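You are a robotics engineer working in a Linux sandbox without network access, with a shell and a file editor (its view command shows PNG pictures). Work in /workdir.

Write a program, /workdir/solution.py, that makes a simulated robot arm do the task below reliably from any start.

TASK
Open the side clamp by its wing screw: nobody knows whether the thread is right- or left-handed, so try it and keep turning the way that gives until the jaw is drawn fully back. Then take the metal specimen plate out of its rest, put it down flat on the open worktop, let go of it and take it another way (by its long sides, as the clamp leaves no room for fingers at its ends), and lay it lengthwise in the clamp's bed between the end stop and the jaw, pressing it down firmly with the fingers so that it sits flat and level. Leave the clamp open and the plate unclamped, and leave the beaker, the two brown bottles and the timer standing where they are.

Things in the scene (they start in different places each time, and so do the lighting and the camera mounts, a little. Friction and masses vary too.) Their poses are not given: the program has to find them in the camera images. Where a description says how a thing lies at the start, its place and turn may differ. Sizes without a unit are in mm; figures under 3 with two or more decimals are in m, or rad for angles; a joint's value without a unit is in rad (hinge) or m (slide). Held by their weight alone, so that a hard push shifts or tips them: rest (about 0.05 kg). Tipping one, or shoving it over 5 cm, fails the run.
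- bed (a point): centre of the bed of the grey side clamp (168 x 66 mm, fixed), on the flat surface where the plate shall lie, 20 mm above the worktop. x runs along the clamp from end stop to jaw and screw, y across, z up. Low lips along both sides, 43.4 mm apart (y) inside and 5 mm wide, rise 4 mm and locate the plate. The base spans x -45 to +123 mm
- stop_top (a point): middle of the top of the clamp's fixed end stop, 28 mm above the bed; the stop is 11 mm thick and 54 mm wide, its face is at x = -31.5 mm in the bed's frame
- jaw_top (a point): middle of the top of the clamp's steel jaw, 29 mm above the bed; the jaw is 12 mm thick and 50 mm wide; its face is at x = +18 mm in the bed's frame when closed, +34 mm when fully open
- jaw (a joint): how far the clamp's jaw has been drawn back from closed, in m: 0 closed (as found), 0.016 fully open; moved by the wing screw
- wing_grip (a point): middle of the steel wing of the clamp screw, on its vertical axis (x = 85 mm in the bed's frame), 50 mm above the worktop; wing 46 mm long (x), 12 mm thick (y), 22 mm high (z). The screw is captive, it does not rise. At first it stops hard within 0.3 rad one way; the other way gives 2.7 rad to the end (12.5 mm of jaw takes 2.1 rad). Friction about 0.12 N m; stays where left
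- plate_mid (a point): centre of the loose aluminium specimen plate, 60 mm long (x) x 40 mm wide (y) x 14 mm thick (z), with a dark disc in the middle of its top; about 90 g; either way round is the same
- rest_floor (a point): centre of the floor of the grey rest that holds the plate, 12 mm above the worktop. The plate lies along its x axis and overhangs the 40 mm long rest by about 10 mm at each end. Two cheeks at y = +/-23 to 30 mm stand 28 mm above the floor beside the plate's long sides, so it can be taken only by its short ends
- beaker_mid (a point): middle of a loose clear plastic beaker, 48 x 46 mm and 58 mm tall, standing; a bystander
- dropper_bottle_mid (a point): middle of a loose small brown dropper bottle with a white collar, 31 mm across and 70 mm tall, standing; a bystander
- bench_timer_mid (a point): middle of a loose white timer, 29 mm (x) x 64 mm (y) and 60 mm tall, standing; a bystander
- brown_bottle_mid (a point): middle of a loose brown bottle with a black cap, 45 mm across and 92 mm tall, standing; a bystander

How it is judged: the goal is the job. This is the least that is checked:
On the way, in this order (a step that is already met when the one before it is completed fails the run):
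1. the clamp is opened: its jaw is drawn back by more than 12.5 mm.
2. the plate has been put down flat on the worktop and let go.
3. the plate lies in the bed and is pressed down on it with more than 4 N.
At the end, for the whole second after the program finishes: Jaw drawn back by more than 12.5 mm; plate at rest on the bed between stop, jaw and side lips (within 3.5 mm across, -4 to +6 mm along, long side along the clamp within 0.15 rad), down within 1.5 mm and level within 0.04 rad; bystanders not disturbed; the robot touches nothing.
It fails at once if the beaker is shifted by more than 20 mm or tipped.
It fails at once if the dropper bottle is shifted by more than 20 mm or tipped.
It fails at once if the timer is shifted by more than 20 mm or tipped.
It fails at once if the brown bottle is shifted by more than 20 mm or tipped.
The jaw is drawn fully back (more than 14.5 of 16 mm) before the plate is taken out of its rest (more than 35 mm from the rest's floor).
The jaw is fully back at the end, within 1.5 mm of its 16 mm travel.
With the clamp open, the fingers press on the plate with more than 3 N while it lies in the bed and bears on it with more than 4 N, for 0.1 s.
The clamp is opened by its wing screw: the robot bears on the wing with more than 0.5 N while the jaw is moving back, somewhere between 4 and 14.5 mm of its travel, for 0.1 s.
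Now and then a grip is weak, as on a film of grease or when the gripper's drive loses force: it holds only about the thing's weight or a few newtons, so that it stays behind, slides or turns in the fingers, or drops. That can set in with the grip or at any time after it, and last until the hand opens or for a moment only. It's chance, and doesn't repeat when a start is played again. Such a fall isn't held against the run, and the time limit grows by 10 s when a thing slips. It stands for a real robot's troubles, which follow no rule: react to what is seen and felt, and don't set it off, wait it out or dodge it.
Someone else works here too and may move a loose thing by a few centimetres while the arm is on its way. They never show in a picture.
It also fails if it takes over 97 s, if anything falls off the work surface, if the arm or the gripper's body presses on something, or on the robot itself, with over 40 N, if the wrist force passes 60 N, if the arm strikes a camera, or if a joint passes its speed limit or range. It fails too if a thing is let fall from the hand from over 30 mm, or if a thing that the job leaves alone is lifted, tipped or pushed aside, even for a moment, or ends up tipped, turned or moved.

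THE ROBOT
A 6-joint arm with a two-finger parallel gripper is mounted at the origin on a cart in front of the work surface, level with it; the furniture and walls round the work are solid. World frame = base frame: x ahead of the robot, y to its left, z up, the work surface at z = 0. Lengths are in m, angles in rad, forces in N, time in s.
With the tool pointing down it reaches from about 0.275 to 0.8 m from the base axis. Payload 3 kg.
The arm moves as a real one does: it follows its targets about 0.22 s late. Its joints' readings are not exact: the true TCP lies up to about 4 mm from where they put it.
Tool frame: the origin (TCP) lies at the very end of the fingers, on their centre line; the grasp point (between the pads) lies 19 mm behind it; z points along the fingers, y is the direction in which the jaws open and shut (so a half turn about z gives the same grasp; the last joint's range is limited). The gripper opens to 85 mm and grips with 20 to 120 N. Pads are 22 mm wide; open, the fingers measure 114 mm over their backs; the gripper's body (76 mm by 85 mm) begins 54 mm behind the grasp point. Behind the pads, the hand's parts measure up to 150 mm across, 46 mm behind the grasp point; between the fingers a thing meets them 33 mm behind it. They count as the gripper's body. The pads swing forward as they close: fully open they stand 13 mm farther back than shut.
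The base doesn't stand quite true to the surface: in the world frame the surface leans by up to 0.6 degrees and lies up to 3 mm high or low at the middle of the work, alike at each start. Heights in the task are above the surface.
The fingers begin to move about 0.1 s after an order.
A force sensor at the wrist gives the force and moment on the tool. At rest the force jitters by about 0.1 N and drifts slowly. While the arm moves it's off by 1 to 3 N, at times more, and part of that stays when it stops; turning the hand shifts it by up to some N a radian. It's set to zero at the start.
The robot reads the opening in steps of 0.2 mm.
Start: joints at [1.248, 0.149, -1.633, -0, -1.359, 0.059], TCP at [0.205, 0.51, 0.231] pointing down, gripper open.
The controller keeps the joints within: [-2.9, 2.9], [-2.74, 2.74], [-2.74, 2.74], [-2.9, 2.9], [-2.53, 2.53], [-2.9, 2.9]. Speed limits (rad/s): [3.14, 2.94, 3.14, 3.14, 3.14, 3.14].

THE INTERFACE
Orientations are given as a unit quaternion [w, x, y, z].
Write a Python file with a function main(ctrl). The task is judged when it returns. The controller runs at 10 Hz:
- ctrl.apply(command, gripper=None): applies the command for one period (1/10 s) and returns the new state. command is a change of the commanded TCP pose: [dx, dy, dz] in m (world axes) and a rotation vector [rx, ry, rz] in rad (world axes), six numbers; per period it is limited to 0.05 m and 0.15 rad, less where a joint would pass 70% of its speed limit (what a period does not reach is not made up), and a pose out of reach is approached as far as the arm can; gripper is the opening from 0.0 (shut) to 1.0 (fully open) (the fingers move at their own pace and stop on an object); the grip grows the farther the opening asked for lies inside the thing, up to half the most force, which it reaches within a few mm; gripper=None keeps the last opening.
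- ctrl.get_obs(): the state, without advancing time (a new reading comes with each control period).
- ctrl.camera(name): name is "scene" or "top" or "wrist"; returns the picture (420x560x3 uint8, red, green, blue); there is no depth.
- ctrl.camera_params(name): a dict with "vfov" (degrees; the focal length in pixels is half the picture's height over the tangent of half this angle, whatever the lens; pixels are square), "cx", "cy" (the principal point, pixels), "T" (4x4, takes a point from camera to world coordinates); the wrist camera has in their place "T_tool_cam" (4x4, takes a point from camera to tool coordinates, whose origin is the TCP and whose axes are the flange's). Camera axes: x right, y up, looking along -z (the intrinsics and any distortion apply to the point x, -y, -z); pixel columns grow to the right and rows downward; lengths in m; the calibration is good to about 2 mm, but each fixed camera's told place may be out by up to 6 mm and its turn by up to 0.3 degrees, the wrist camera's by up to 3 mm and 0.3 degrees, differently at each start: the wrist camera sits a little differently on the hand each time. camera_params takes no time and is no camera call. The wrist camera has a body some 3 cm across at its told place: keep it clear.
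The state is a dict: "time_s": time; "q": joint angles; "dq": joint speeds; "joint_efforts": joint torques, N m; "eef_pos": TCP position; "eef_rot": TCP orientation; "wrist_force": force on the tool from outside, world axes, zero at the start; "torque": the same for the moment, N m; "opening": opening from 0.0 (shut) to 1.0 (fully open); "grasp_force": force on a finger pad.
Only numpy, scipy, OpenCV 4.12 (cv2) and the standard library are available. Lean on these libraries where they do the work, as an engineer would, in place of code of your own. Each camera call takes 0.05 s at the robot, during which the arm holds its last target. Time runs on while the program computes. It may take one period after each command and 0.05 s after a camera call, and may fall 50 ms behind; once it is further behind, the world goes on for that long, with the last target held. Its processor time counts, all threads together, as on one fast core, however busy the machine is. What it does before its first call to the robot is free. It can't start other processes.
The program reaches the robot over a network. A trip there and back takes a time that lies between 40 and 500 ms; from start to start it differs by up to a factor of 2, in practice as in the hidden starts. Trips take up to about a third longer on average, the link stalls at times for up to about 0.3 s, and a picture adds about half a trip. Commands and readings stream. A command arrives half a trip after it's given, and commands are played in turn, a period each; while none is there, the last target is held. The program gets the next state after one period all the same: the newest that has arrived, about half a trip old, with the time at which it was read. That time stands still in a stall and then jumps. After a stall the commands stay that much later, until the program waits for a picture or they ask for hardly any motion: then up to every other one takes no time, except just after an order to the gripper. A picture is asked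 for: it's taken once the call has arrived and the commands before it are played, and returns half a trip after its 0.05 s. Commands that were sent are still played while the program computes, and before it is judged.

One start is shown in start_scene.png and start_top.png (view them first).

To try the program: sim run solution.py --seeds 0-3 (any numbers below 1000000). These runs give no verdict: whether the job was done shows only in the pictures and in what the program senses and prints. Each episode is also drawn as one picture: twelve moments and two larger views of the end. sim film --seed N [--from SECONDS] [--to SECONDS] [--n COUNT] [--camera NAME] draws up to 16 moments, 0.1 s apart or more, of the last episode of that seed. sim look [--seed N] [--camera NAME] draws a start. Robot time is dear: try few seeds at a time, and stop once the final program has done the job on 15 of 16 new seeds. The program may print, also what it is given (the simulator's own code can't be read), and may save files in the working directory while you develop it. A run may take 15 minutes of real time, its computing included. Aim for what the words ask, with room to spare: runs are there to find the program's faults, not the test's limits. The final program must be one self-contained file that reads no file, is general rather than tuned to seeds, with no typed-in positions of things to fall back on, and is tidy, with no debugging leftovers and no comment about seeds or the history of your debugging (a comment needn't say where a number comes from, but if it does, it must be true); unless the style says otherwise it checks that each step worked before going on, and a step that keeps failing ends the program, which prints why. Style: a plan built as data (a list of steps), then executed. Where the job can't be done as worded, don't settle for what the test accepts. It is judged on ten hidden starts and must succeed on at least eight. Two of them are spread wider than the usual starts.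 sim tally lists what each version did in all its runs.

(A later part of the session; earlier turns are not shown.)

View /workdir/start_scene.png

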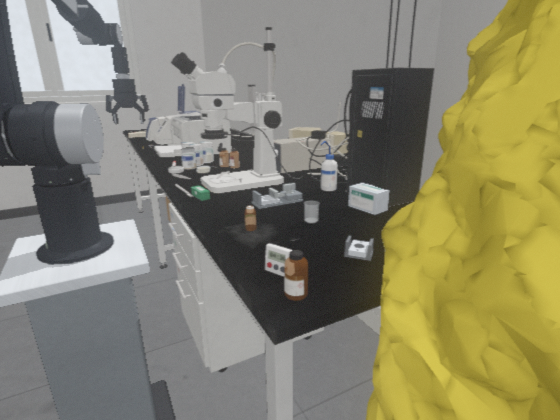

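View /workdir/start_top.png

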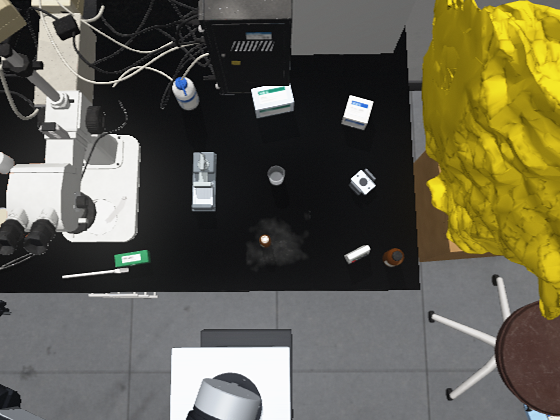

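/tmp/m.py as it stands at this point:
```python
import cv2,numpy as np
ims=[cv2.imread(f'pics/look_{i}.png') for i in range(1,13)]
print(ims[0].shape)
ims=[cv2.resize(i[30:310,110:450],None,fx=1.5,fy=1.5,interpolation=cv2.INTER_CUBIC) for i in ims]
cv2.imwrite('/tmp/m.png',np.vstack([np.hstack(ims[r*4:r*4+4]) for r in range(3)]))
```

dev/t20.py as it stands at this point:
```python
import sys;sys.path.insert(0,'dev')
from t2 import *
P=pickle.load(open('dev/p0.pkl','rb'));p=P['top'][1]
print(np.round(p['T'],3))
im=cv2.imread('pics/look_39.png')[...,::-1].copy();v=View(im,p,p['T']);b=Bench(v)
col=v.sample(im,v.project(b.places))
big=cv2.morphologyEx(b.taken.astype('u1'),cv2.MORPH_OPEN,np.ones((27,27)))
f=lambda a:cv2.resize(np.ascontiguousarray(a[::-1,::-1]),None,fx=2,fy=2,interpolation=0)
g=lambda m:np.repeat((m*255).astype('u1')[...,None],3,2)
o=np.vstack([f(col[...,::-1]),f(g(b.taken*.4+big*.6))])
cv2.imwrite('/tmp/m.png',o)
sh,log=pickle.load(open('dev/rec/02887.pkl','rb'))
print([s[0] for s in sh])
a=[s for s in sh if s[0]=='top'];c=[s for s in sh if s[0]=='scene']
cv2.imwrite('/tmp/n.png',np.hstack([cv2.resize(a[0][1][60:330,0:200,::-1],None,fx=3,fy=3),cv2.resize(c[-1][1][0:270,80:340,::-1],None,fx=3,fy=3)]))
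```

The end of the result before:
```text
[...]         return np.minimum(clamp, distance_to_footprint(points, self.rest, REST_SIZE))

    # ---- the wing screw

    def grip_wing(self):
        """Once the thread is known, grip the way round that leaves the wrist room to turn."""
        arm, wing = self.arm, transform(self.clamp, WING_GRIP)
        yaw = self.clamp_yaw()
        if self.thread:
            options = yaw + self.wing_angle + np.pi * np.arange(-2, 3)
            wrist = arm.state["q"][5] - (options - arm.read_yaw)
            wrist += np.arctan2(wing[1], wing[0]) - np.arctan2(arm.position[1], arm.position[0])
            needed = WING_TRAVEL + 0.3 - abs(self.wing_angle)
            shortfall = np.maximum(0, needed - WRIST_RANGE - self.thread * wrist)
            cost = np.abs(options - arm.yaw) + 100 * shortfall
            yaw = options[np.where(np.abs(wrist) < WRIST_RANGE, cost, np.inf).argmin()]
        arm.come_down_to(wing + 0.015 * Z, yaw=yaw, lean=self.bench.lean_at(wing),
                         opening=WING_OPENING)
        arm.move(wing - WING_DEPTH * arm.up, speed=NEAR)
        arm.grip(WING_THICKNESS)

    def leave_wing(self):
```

```bash
cd /workdir && md5sum solution.py && sim run solution.py --seeds 400-403 2>&1 | grep -v ': done'
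```

```text
45cd48cc63abf5f6ac0754c4681ed4f9  solution.py
seed 400: ran (63.13 s, 0.25 s of it while the program computed)
  peaks (forces smoothed over 0.04 s; joint_speed as a share of its limit): {'wrist_N': 22.24, 'joint_speed': 0.54}
  printed:
    jaw drawn back 16.2 mm
    pressed with 22 N, top -0.0 mm from its seated height
    plate in the bed's frame (mm): [ 1.  -0.   0.8]
    job done
seed 401: ran (57.25 s, 0.28 s of it while the program computed)
  peaks (forces smoothed over 0.04 s; joint_speed as a share of its limit): {'wrist_N': 17.68, 'joint_speed': 0.35}
  printed:
    jaw drawn back 16.5 mm
    pressed with 18 N, top -0.1 mm from its seated height
    plate in the bed's frame (mm): [ 1.6 -0.3  0.5]
    job done
seed 402: ran (63.74 s, 0.23 s of it while the program computed)
  peaks (forces smoothed over 0.04 s; joint_speed as a share of its limit): {'wrist_N': 20.74, 'joint_speed': 0.37}
  printed:
    jaw drawn back 16.0 mm
    pressed with 21 N, top -0.0 mm from its seated height
    plate in the bed's frame (mm): [1.5 0.6 0.5]
    job done
seed 403: ran (55.86 s, 0.3 s of it while the program computed)
  peaks (forces smoothed over 0.04 s; joint_speed as a share of its limit): {'wrist_N': 17.01, 'joint_speed': 0.35}
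  printed:
    jaw drawn back 16.5 mm
    pressed with 14 N, top -0.0 mm from its seated height
    plate in the bed's frame (mm): [ 1.1 -0.7  0.3]
    job done
seed 400 drawn, picture: /workdir/pics/film_53_400.png
seed 401 drawn, picture: /workdir/pics/film_53_401.png
seed 402 drawn, picture: /workdir/pics/film_53_402.png
seed 403 drawn, picture: /workdir/pics/film_53_403.png
4 run
```

```bash
cd /workdir && sim run solution.py --seeds 404-407 2>&1 | grep -v ': done'
```

```text
seed 404: ran (54.87 s, 0.29 s of it while the program computed)
  peaks (forces smoothed over 0.04 s; joint_speed as a share of its limit): {'wrist_N': 20.21, 'joint_speed': 0.35}
  printed:
    jaw drawn back 16.6 mm
    pressed with 20 N, top -0.0 mm from its seated height
    plate in the bed's frame (mm): [ 1.2 -0.1  1. ]
    job done
seed 405: ran (61.58 s, 0.32 s of it while the program computed)
  peaks (forces smoothed over 0.04 s; joint_speed as a share of its limit): {'wrist_N': 17.63, 'joint_speed': 0.37}
  printed:
    jaw drawn back 16.3 mm
    pressed with 17 N, top -0.1 mm from its seated height
    plate in the bed's frame (mm): [1.3 0.2 0.9]
    job done
seed 406: ran (54.64 s, 0.31 s of it while the program computed)
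  peaks (forces smoothed over 0.04 s; joint_speed as a share of its limit): {'wrist_N': 21.69, 'joint_speed': 0.35}
  printed:
    jaw drawn back 16.2 mm
    pressed with 21 N, top -0.0 mm from its seated height
    plate in the bed's frame (mm): [1.1 0.2 0.8]
    job done
seed 407: ran (62.11 s, 0.33 s of it while the program computed)
  peaks (forces smoothed over 0.04 s; joint_speed as a share of its limit): {'wrist_N': 21.0, 'joint_speed': 0.37}
  printed:
    jaw drawn back 16.1 mm
    pressed with 20 N, top -0.0 mm from its seated height
    plate in the bed's frame (mm): [0.9 0.3 0.5]
    job done
seed 404 drawn, picture: /workdir/pics/film_57_404.png
seed 405 drawn, picture: /workdir/pics/film_57_405.png
seed 406 drawn, picture: /workdir/pics/film_57_406.png
seed 407 drawn, picture: /workdir/pics/film_57_407.png
4 run
```

```bash
cd /workdir && sim run solution.py --seeds 408-411 2>&1 | grep -v ': done'
```

```text
seed 408: ran (59.77 s, 0.31 s of it while the program computed)
  peaks (forces smoothed over 0.04 s; joint_speed as a share of its limit): {'wrist_N': 21.72, 'joint_speed': 0.35}
  printed:
    jaw drawn back 16.3 mm
    pressed with 21 N, top -0.0 mm from its seated height
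    plate in the bed's frame (mm): [1.1 0.2 0.7]
    job done
seed 409: ran (57.43 s, 0.37 s of it while the program computed)
  peaks (forces smoothed over 0.04 s; joint_speed as a share of its limit): {'wrist_N': 17.42, 'joint_speed': 0.5}
  printed:
    jaw drawn back 15.9 mm
    pressed with 17 N, top -0.0 mm from its seated height
    plate in the bed's frame (mm): [1.2 0.2 0.8]
    job done
seed 410: ran (61.31 s, 0.57 s of it while the program computed)
  peaks (forces smoothed over 0.04 s; joint_speed as a share of its limit): {'wrist_N': 25.31, 'joint_speed': 0.37}
  printed:
    jaw drawn back 16.0 mm
    pressed with 22 N, top -0.0 mm from its seated height
    plate in the bed's frame (mm): [1.3 0.2 0.7]
    job done
seed 411: ran (58.31 s, 0.28 s of it while the program computed)
  peaks (forces smoothed over 0.04 s; joint_speed as a share of its limit): {'wrist_N': 18.48, 'joint_speed': 0.35}
  printed:
    jaw drawn back 16.3 mm
    pressed with 18 N, top -0.0 mm from its seated height
    plate in the bed's frame (mm): [ 1.4 -0.4  0.7]
    job done
seed 408 drawn, picture: /workdir/pics/film_61_408.png
seed 409 drawn, picture: /workdir/pics/film_61_409.png
seed 410 drawn, picture: /workdir/pics/film_61_410.png
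seed 411 drawn, picture: /workdir/pics/film_61_411.png
4 run
```

```bash
cd /workdir && sim run solution.py --seeds 412-415 2>&1 | grep -v ': done'; for s in $(seq 400 415); do sim film --seed $s --camera top --n 2; done
```

```text
seed 412: ran (56.88 s, 0.3 s of it while the program computed)
  peaks (forces smoothed over 0.04 s; joint_speed as a share of its limit): {'wrist_N': 20.3, 'joint_speed': 0.35}
  printed:
    jaw drawn back 16.3 mm
    pressed with 20 N, top -0.1 mm from its seated height
    plate in the bed's frame (mm): [1.7 0.  0.7]
    job done
seed 413: ran (56.58 s, 0.48 s of it while the program computed)
  peaks (forces smoothed over 0.04 s; joint_speed as a share of its limit): {'wrist_N': 20.79, 'joint_speed': 0.35}
  printed:
    jaw drawn back 16.2 mm
    pressed with 20 N, top -0.1 mm from its seated height
    plate in the bed's frame (mm): [0.9 0.5 0.6]
    job done
seed 414: ran (54.62 s, 0.4 s of it while the program computed)
  peaks (forces smoothed over 0.04 s; joint_speed as a share of its limit): {'wrist_N': 22.19, 'joint_speed': 0.35}
  printed:
    jaw drawn back 16.5 mm
    pressed with 21 N, top -0.0 mm from its seated height
    plate in the bed's frame (mm): [ 1.  -0.1  0.9]
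    job done
seed 415: ran (58.39 s, 0.53 s of it while the program computed)
  peaks (forces smoothed over 0.04 s; joint_speed as a share of its limit): {'wrist_N': 17.2, 'joint_speed': 0.35}
  printed:
    jaw drawn back 16.2 mm
    pressed with 17 N, top -0.0 mm from its seated height
    plate in the bed's frame (mm): [1.  0.3 0.6]
    job done
seed 412 drawn, picture: /workdir/pics/film_65_412.png
seed 413 drawn, picture: /workdir/pics/film_65_413.png
seed 414 drawn, picture: /workdir/pics/film_65_414.png
seed 415 drawn, picture: /workdir/pics/film_65_415.png
4 run
picture: /workdir/pics/part_3_400.png
picture: /workdir/pics/part_4_401.png
picture: /workdir/pics/part_5_402.png
picture: /workdir/pics/part_6_403.png
picture: /workdir/pics/part_7_404.png
picture: /workdir/pics/part_8_405.png
picture: /workdir/pics/part_9_406.png
picture: /workdir/pics/part_10_407.png
picture: /workdir/pics/part_11_408.png
picture: /workdir/pics/part_12_409.png
picture: /workdir/pics/part_13_410.png
picture: /workdir/pics/part_14_411.png
picture: /workdir/pics/part_15_412.png
picture: /workdir/pics/part_16_413.png
picture: /workdir/pics/part_17_414.png
picture: /workdir/pics/part_18_415.png
```

```bash
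cd /workdir && python3 - <<'E'
import cv2,glob,numpy as np
o=[]
for s in range(400,416):
    im=cv2.imread(glob.glob(f'pics/part_*_{s}.png')[0]);h,w=im.shape[:2]
    if s==400:print(im.shape)
    nz=np.flatnonzero(im.max((0,2))>0);W=int(round(h*4/3))
    a,b=(cv2.cvtColor(im[:,i*W:(i+1)*W],cv2.COLOR_BGR2GRAY) for i in(0,1))
    c=np.dstack([b,b,a])[int(.2*h):int(.78*h),int(.15*W):int(.8*W)]
    c=cv2.resize(c,(500,335),interpolation=cv2.INTER_CUBIC);c=(255*(c/255.)**.7).astype('u1')
    cv2.putText(c,str(s),(5,20),0,.7,(0,255,255),2);o.append(c)
cv2.imwrite('/tmp/m.png',np.vstack([np.hstack(o[i:i+4]) for i in range(0,16,4)]))
o=[]
for s in range(400,416):
    im=cv2.imread(glob.glob(f'pics/film_*_{s}.png')[0]);c=im[675:,130:530].copy();cv2.putText(c,str(s),(5,40),0,.7,(0,255,255),2);o.append(cv2.resize(c,None,fx=.8,fy=.8))
cv2.imwrite('/tmp/n.png',np.vstack([np.hstack((o+[o[0]*0]*2)[i:i+6]) for i in range(0,18,6)]))
E
sim tally; md5sum solution.py; grep -nE "seed|debug|open\(" solution.py; wc -l solution.py
```

View /tmp/m.png

View /tmp/n.png

```text
(450, 1200, 3)
versions 1-9: 19 runs
version 10, dev/f.py: 2 runs, on seeds 6-7; peak wrist force 24 N, highest fall 18 mm, largest shift of a thing to be left alone 0 mm
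version 11, solution.py: 4 runs, on seeds 113,121-123; peak wrist force 22 N, highest fall 0 mm, largest shift of a thing to be left alone 0 mm
version 12, dev/x1.py: 1 runs, on seeds 123; peak wrist force 20 N, highest fall 0 mm, largest shift of a thing to be left alone 0 mm
version 13, solution.py: 1 runs, on seeds 123; peak wrist force 19 N, highest fall 0 mm, largest shift of a thing to be left alone 0 mm
version 14, solution.py: 10 runs, on seeds 200-209; peak wrist force 22 N, highest fall 0 mm, largest shift of a thing to be left alone 1 mm
version 15, dev/x.py: 1 runs, on seeds 206; peak wrist force 18 N, highest fall 0 mm, largest shift of a thing to be left alone 1 mm
version 16, solution.py: 5 runs, on seeds 300-304; peak wrist force 21 N, highest fall 0 mm, largest shift of a thing to be left alone 1 mm
version 17, dev/g.py: 1 runs, on seeds 300; peak wrist force 1 N, highest fall 0 mm, largest shift of a thing to be left alone 0 mm
version 18, dev/x.py: 2 runs, on seeds 300,304; peak wrist force 60 N, highest fall 0 mm, largest shift of a thing to be left alone 0 mm
version 19, dev/x.py: 1 runs, on seeds 300; peak wrist force 22 N, highest fall 0 mm, largest shift of a thing to be left alone 0 mm
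version 20, dev/y.py: 2 runs, on seeds 301-302; peak wrist force 31 N, highest fall 2 mm, largest shift of a thing to be left alone 0 mm
version 21, solution.py as it stands: 16 runs, on seeds 400-415; peak wrist force 25 N, highest fall 0 mm, largest shift of a thing to be left alone 2 mm
45cd48cc63abf5f6ac0754c4681ed4f9  solution.py
1257 solution.py
```

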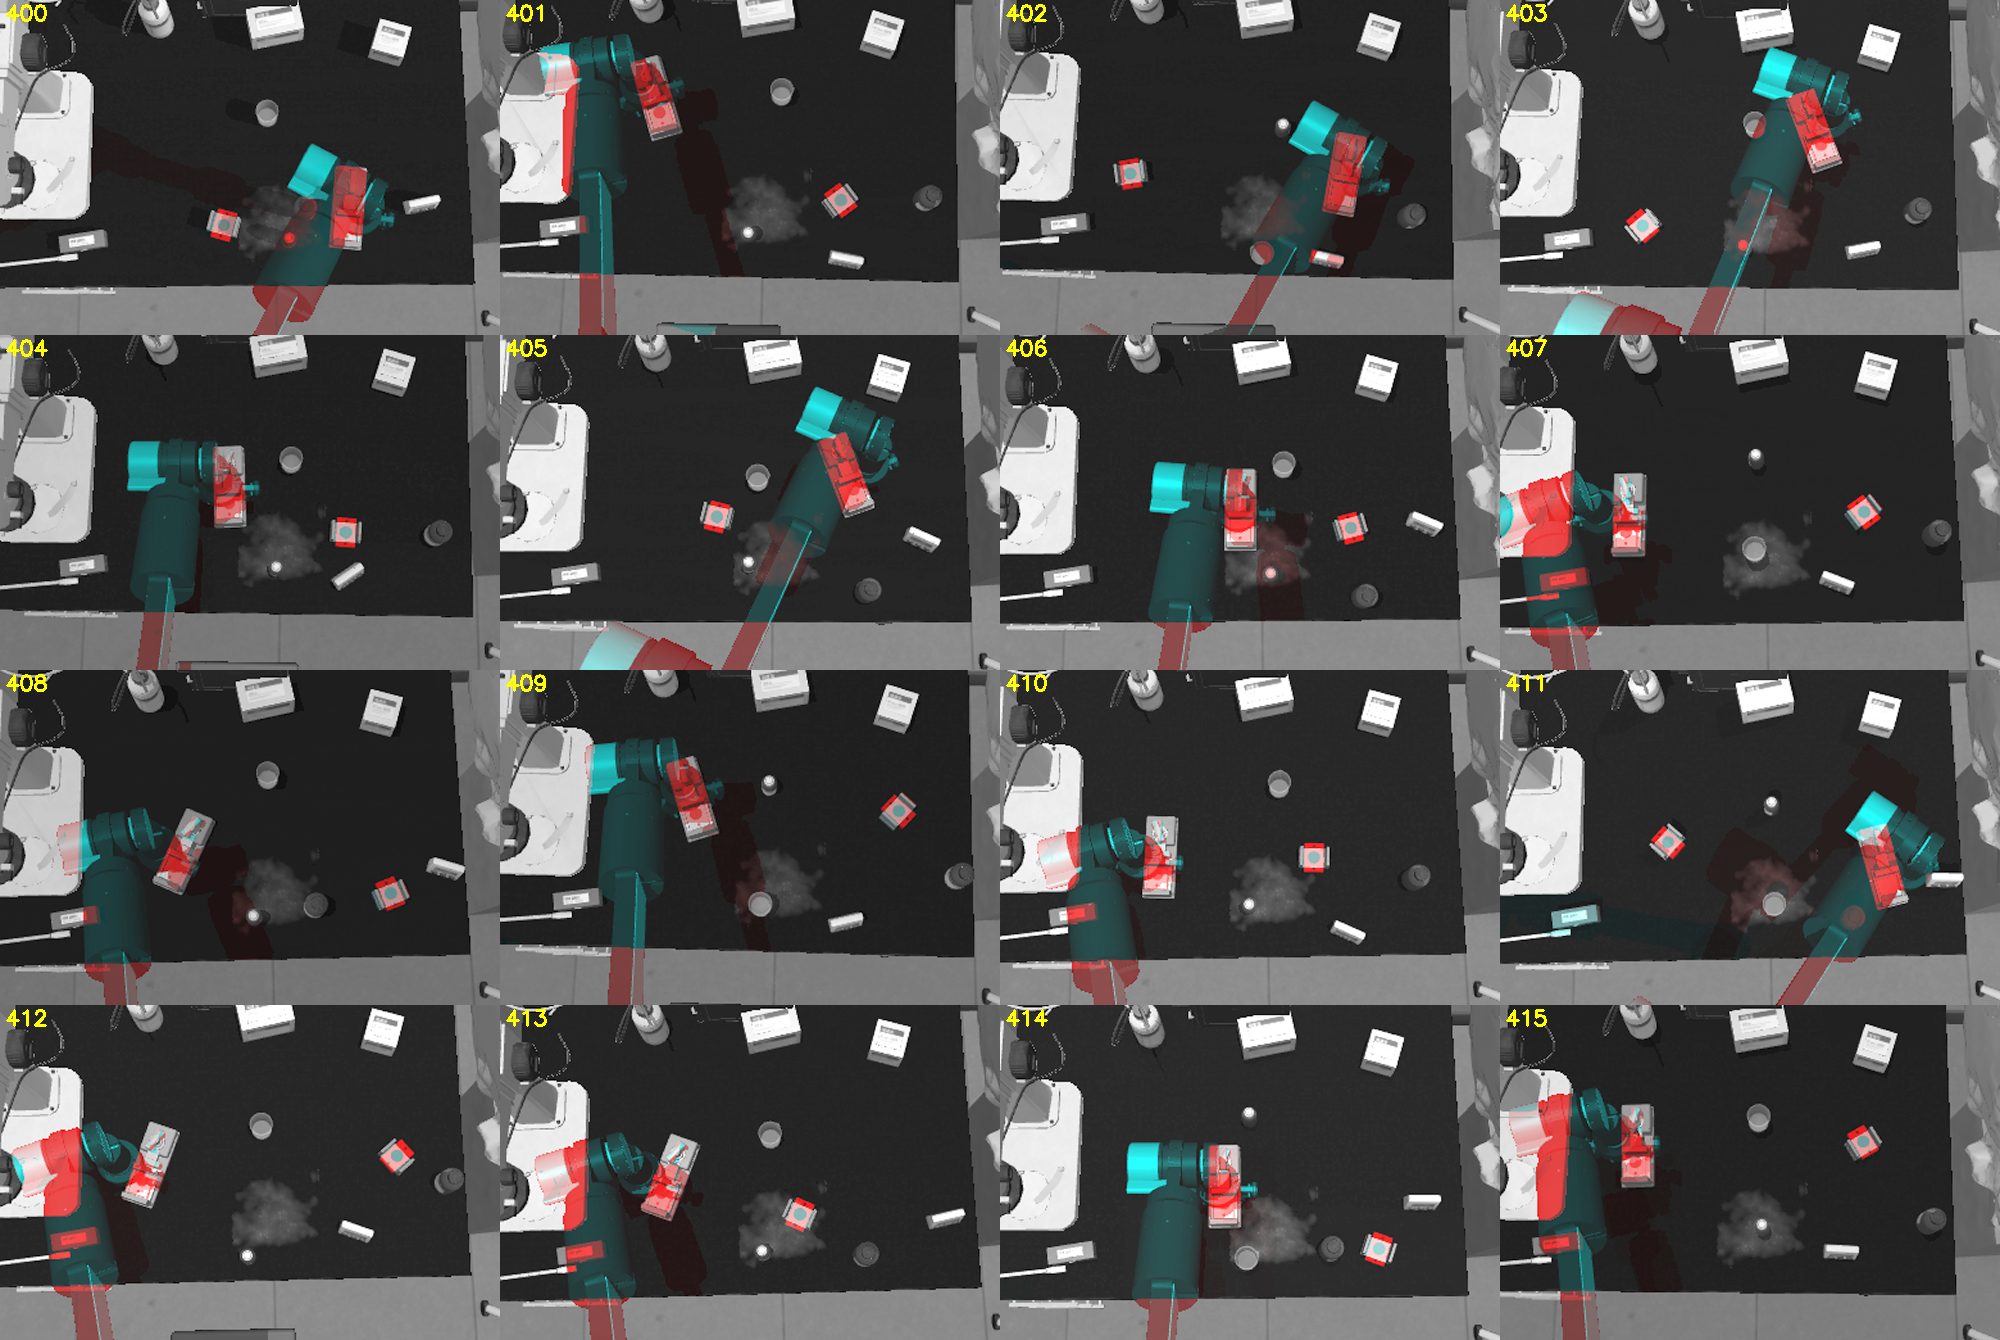

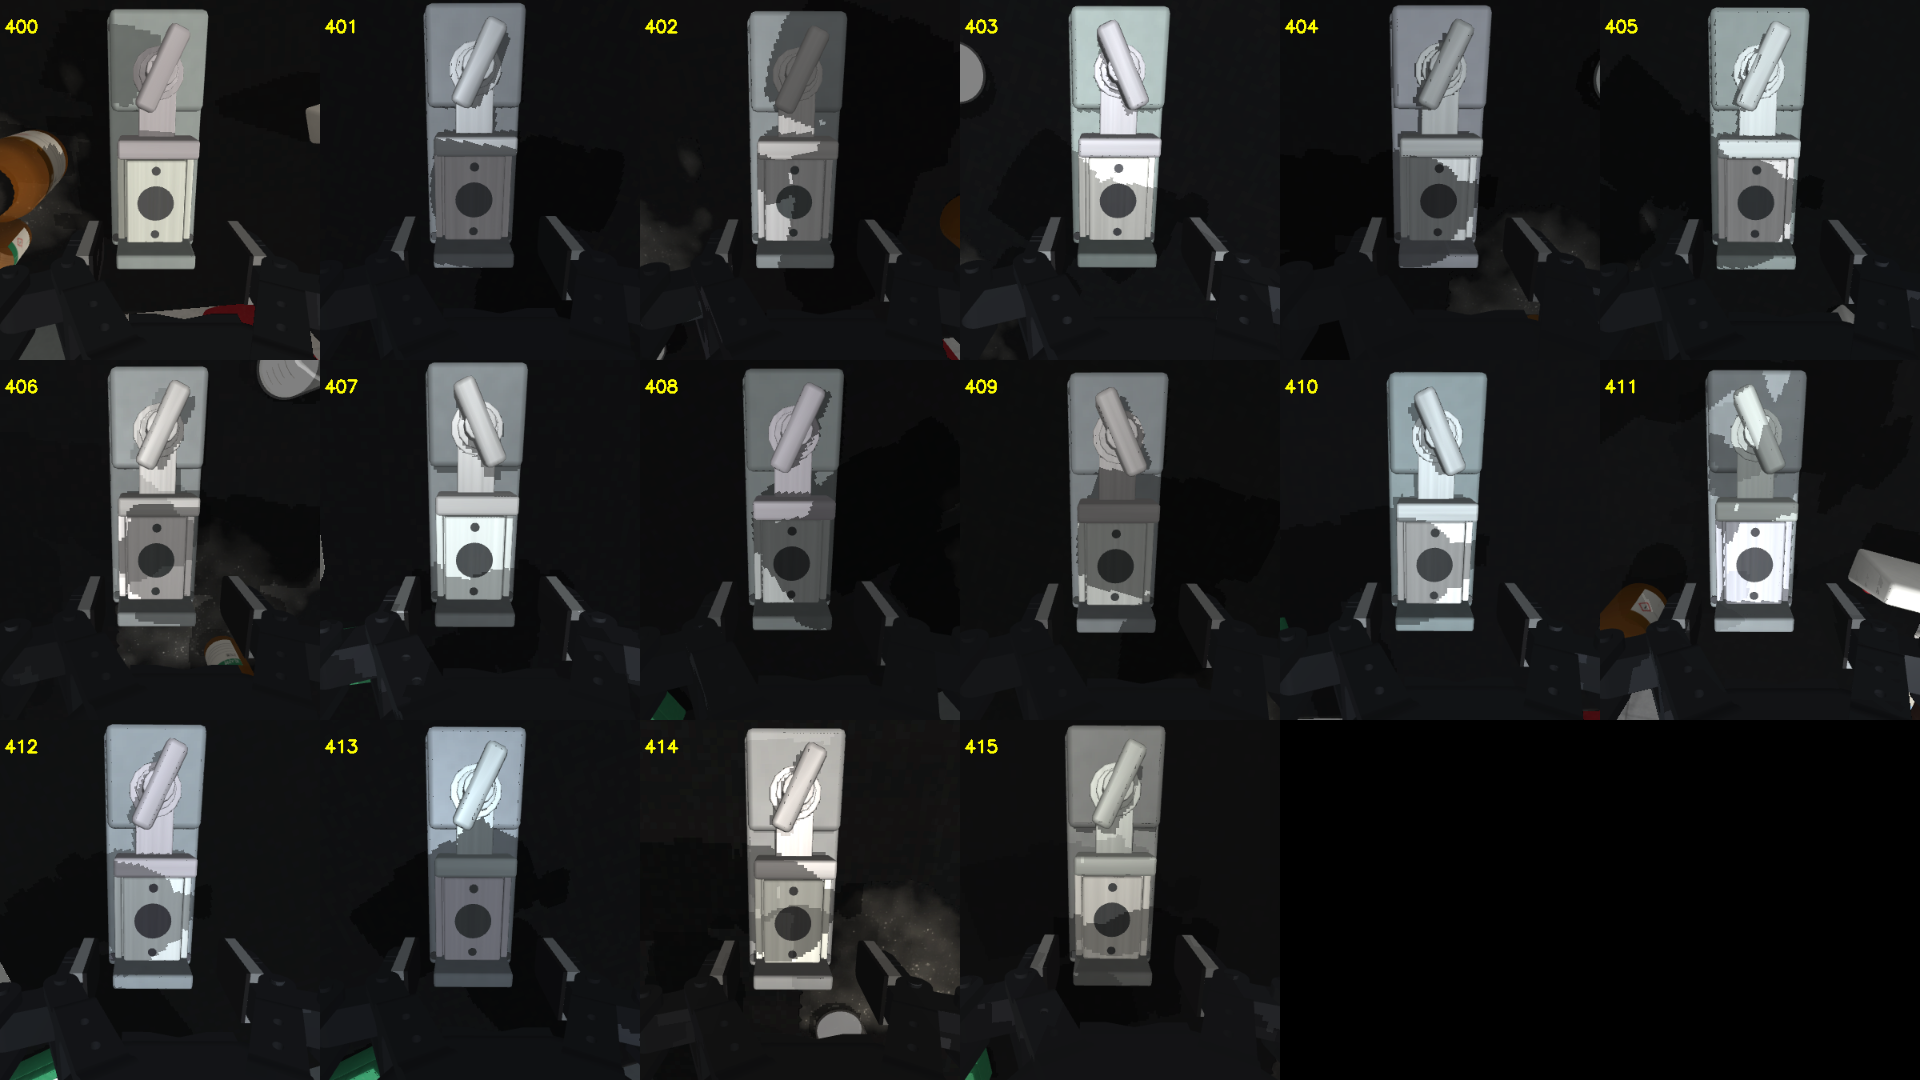

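```bash
cd /workdir && python3 - <<'E'
import cv2,glob,numpy as np
o=[]
for s in range(400,416):
    im=cv2.imread(glob.glob(f'pics/part_*_{s}.png')[0]);h=450;W=600
    a,b=(cv2.cvtColor(im[:,i*W:(i+1)*W],cv2.COLOR_BGR2GRAY).astype(float) for i in(0,1))
    d=b-a;base=a*.3
    c=np.clip(np.dstack([base+5*np.maximum(d,0),base+3*np.maximum(d,0),base+5*np.maximum(-d,0)]),0,255).astype('u1')[140:330,150:470]
    c=cv2.resize(c,(512,304),interpolation=cv2.INTER_NEAREST)
    cv2.putText(c,str(s),(5,20),0,.7,(0,255,255),2);o.append(c)
cv2.imwrite('/tmp/m.png',np.vstack([np.hstack(o[i:i+4]) for i in range(0,16,4)]))
E
```

View /tmp/m.png

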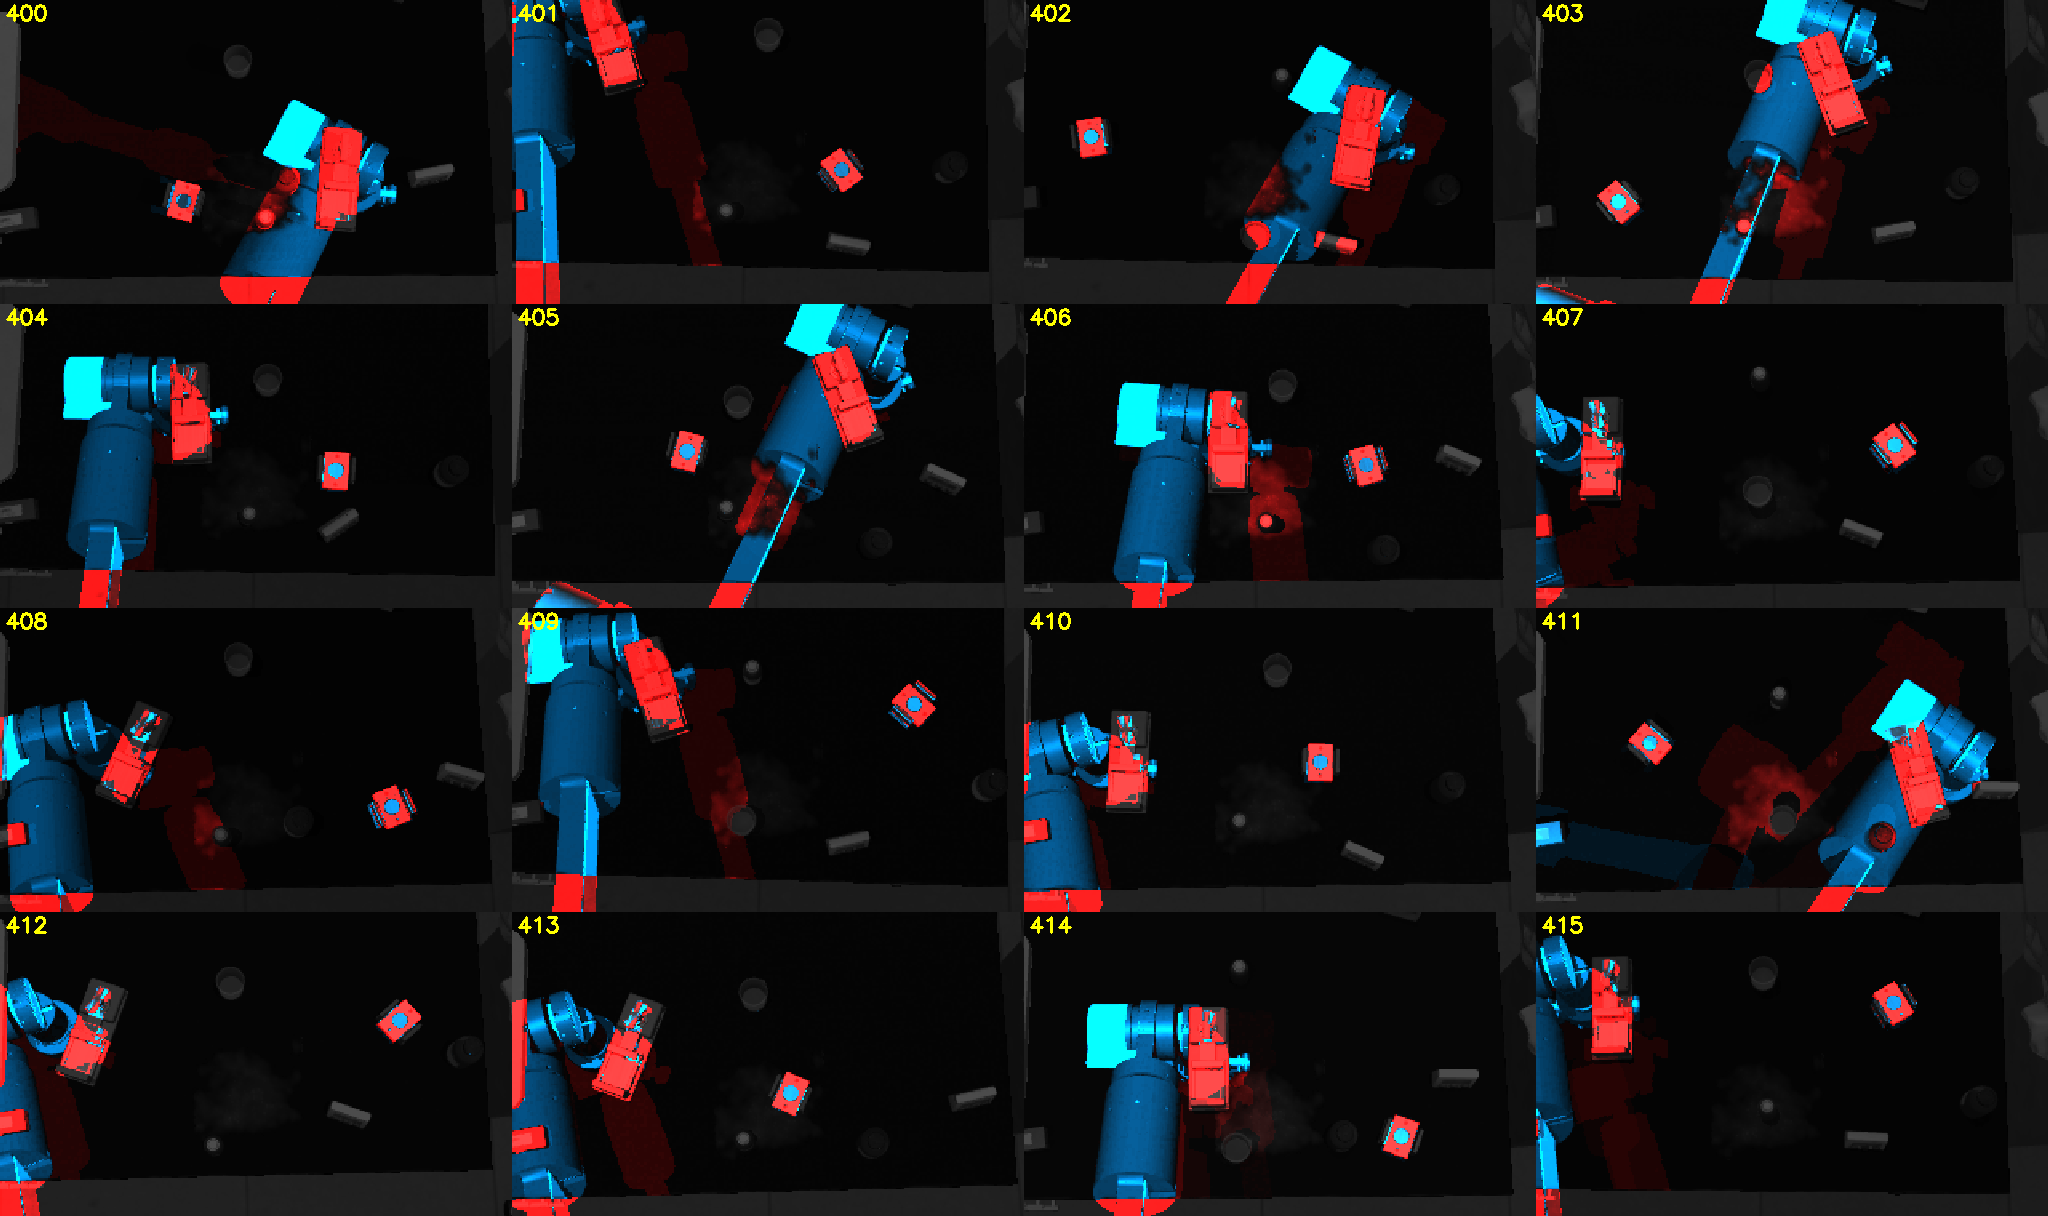

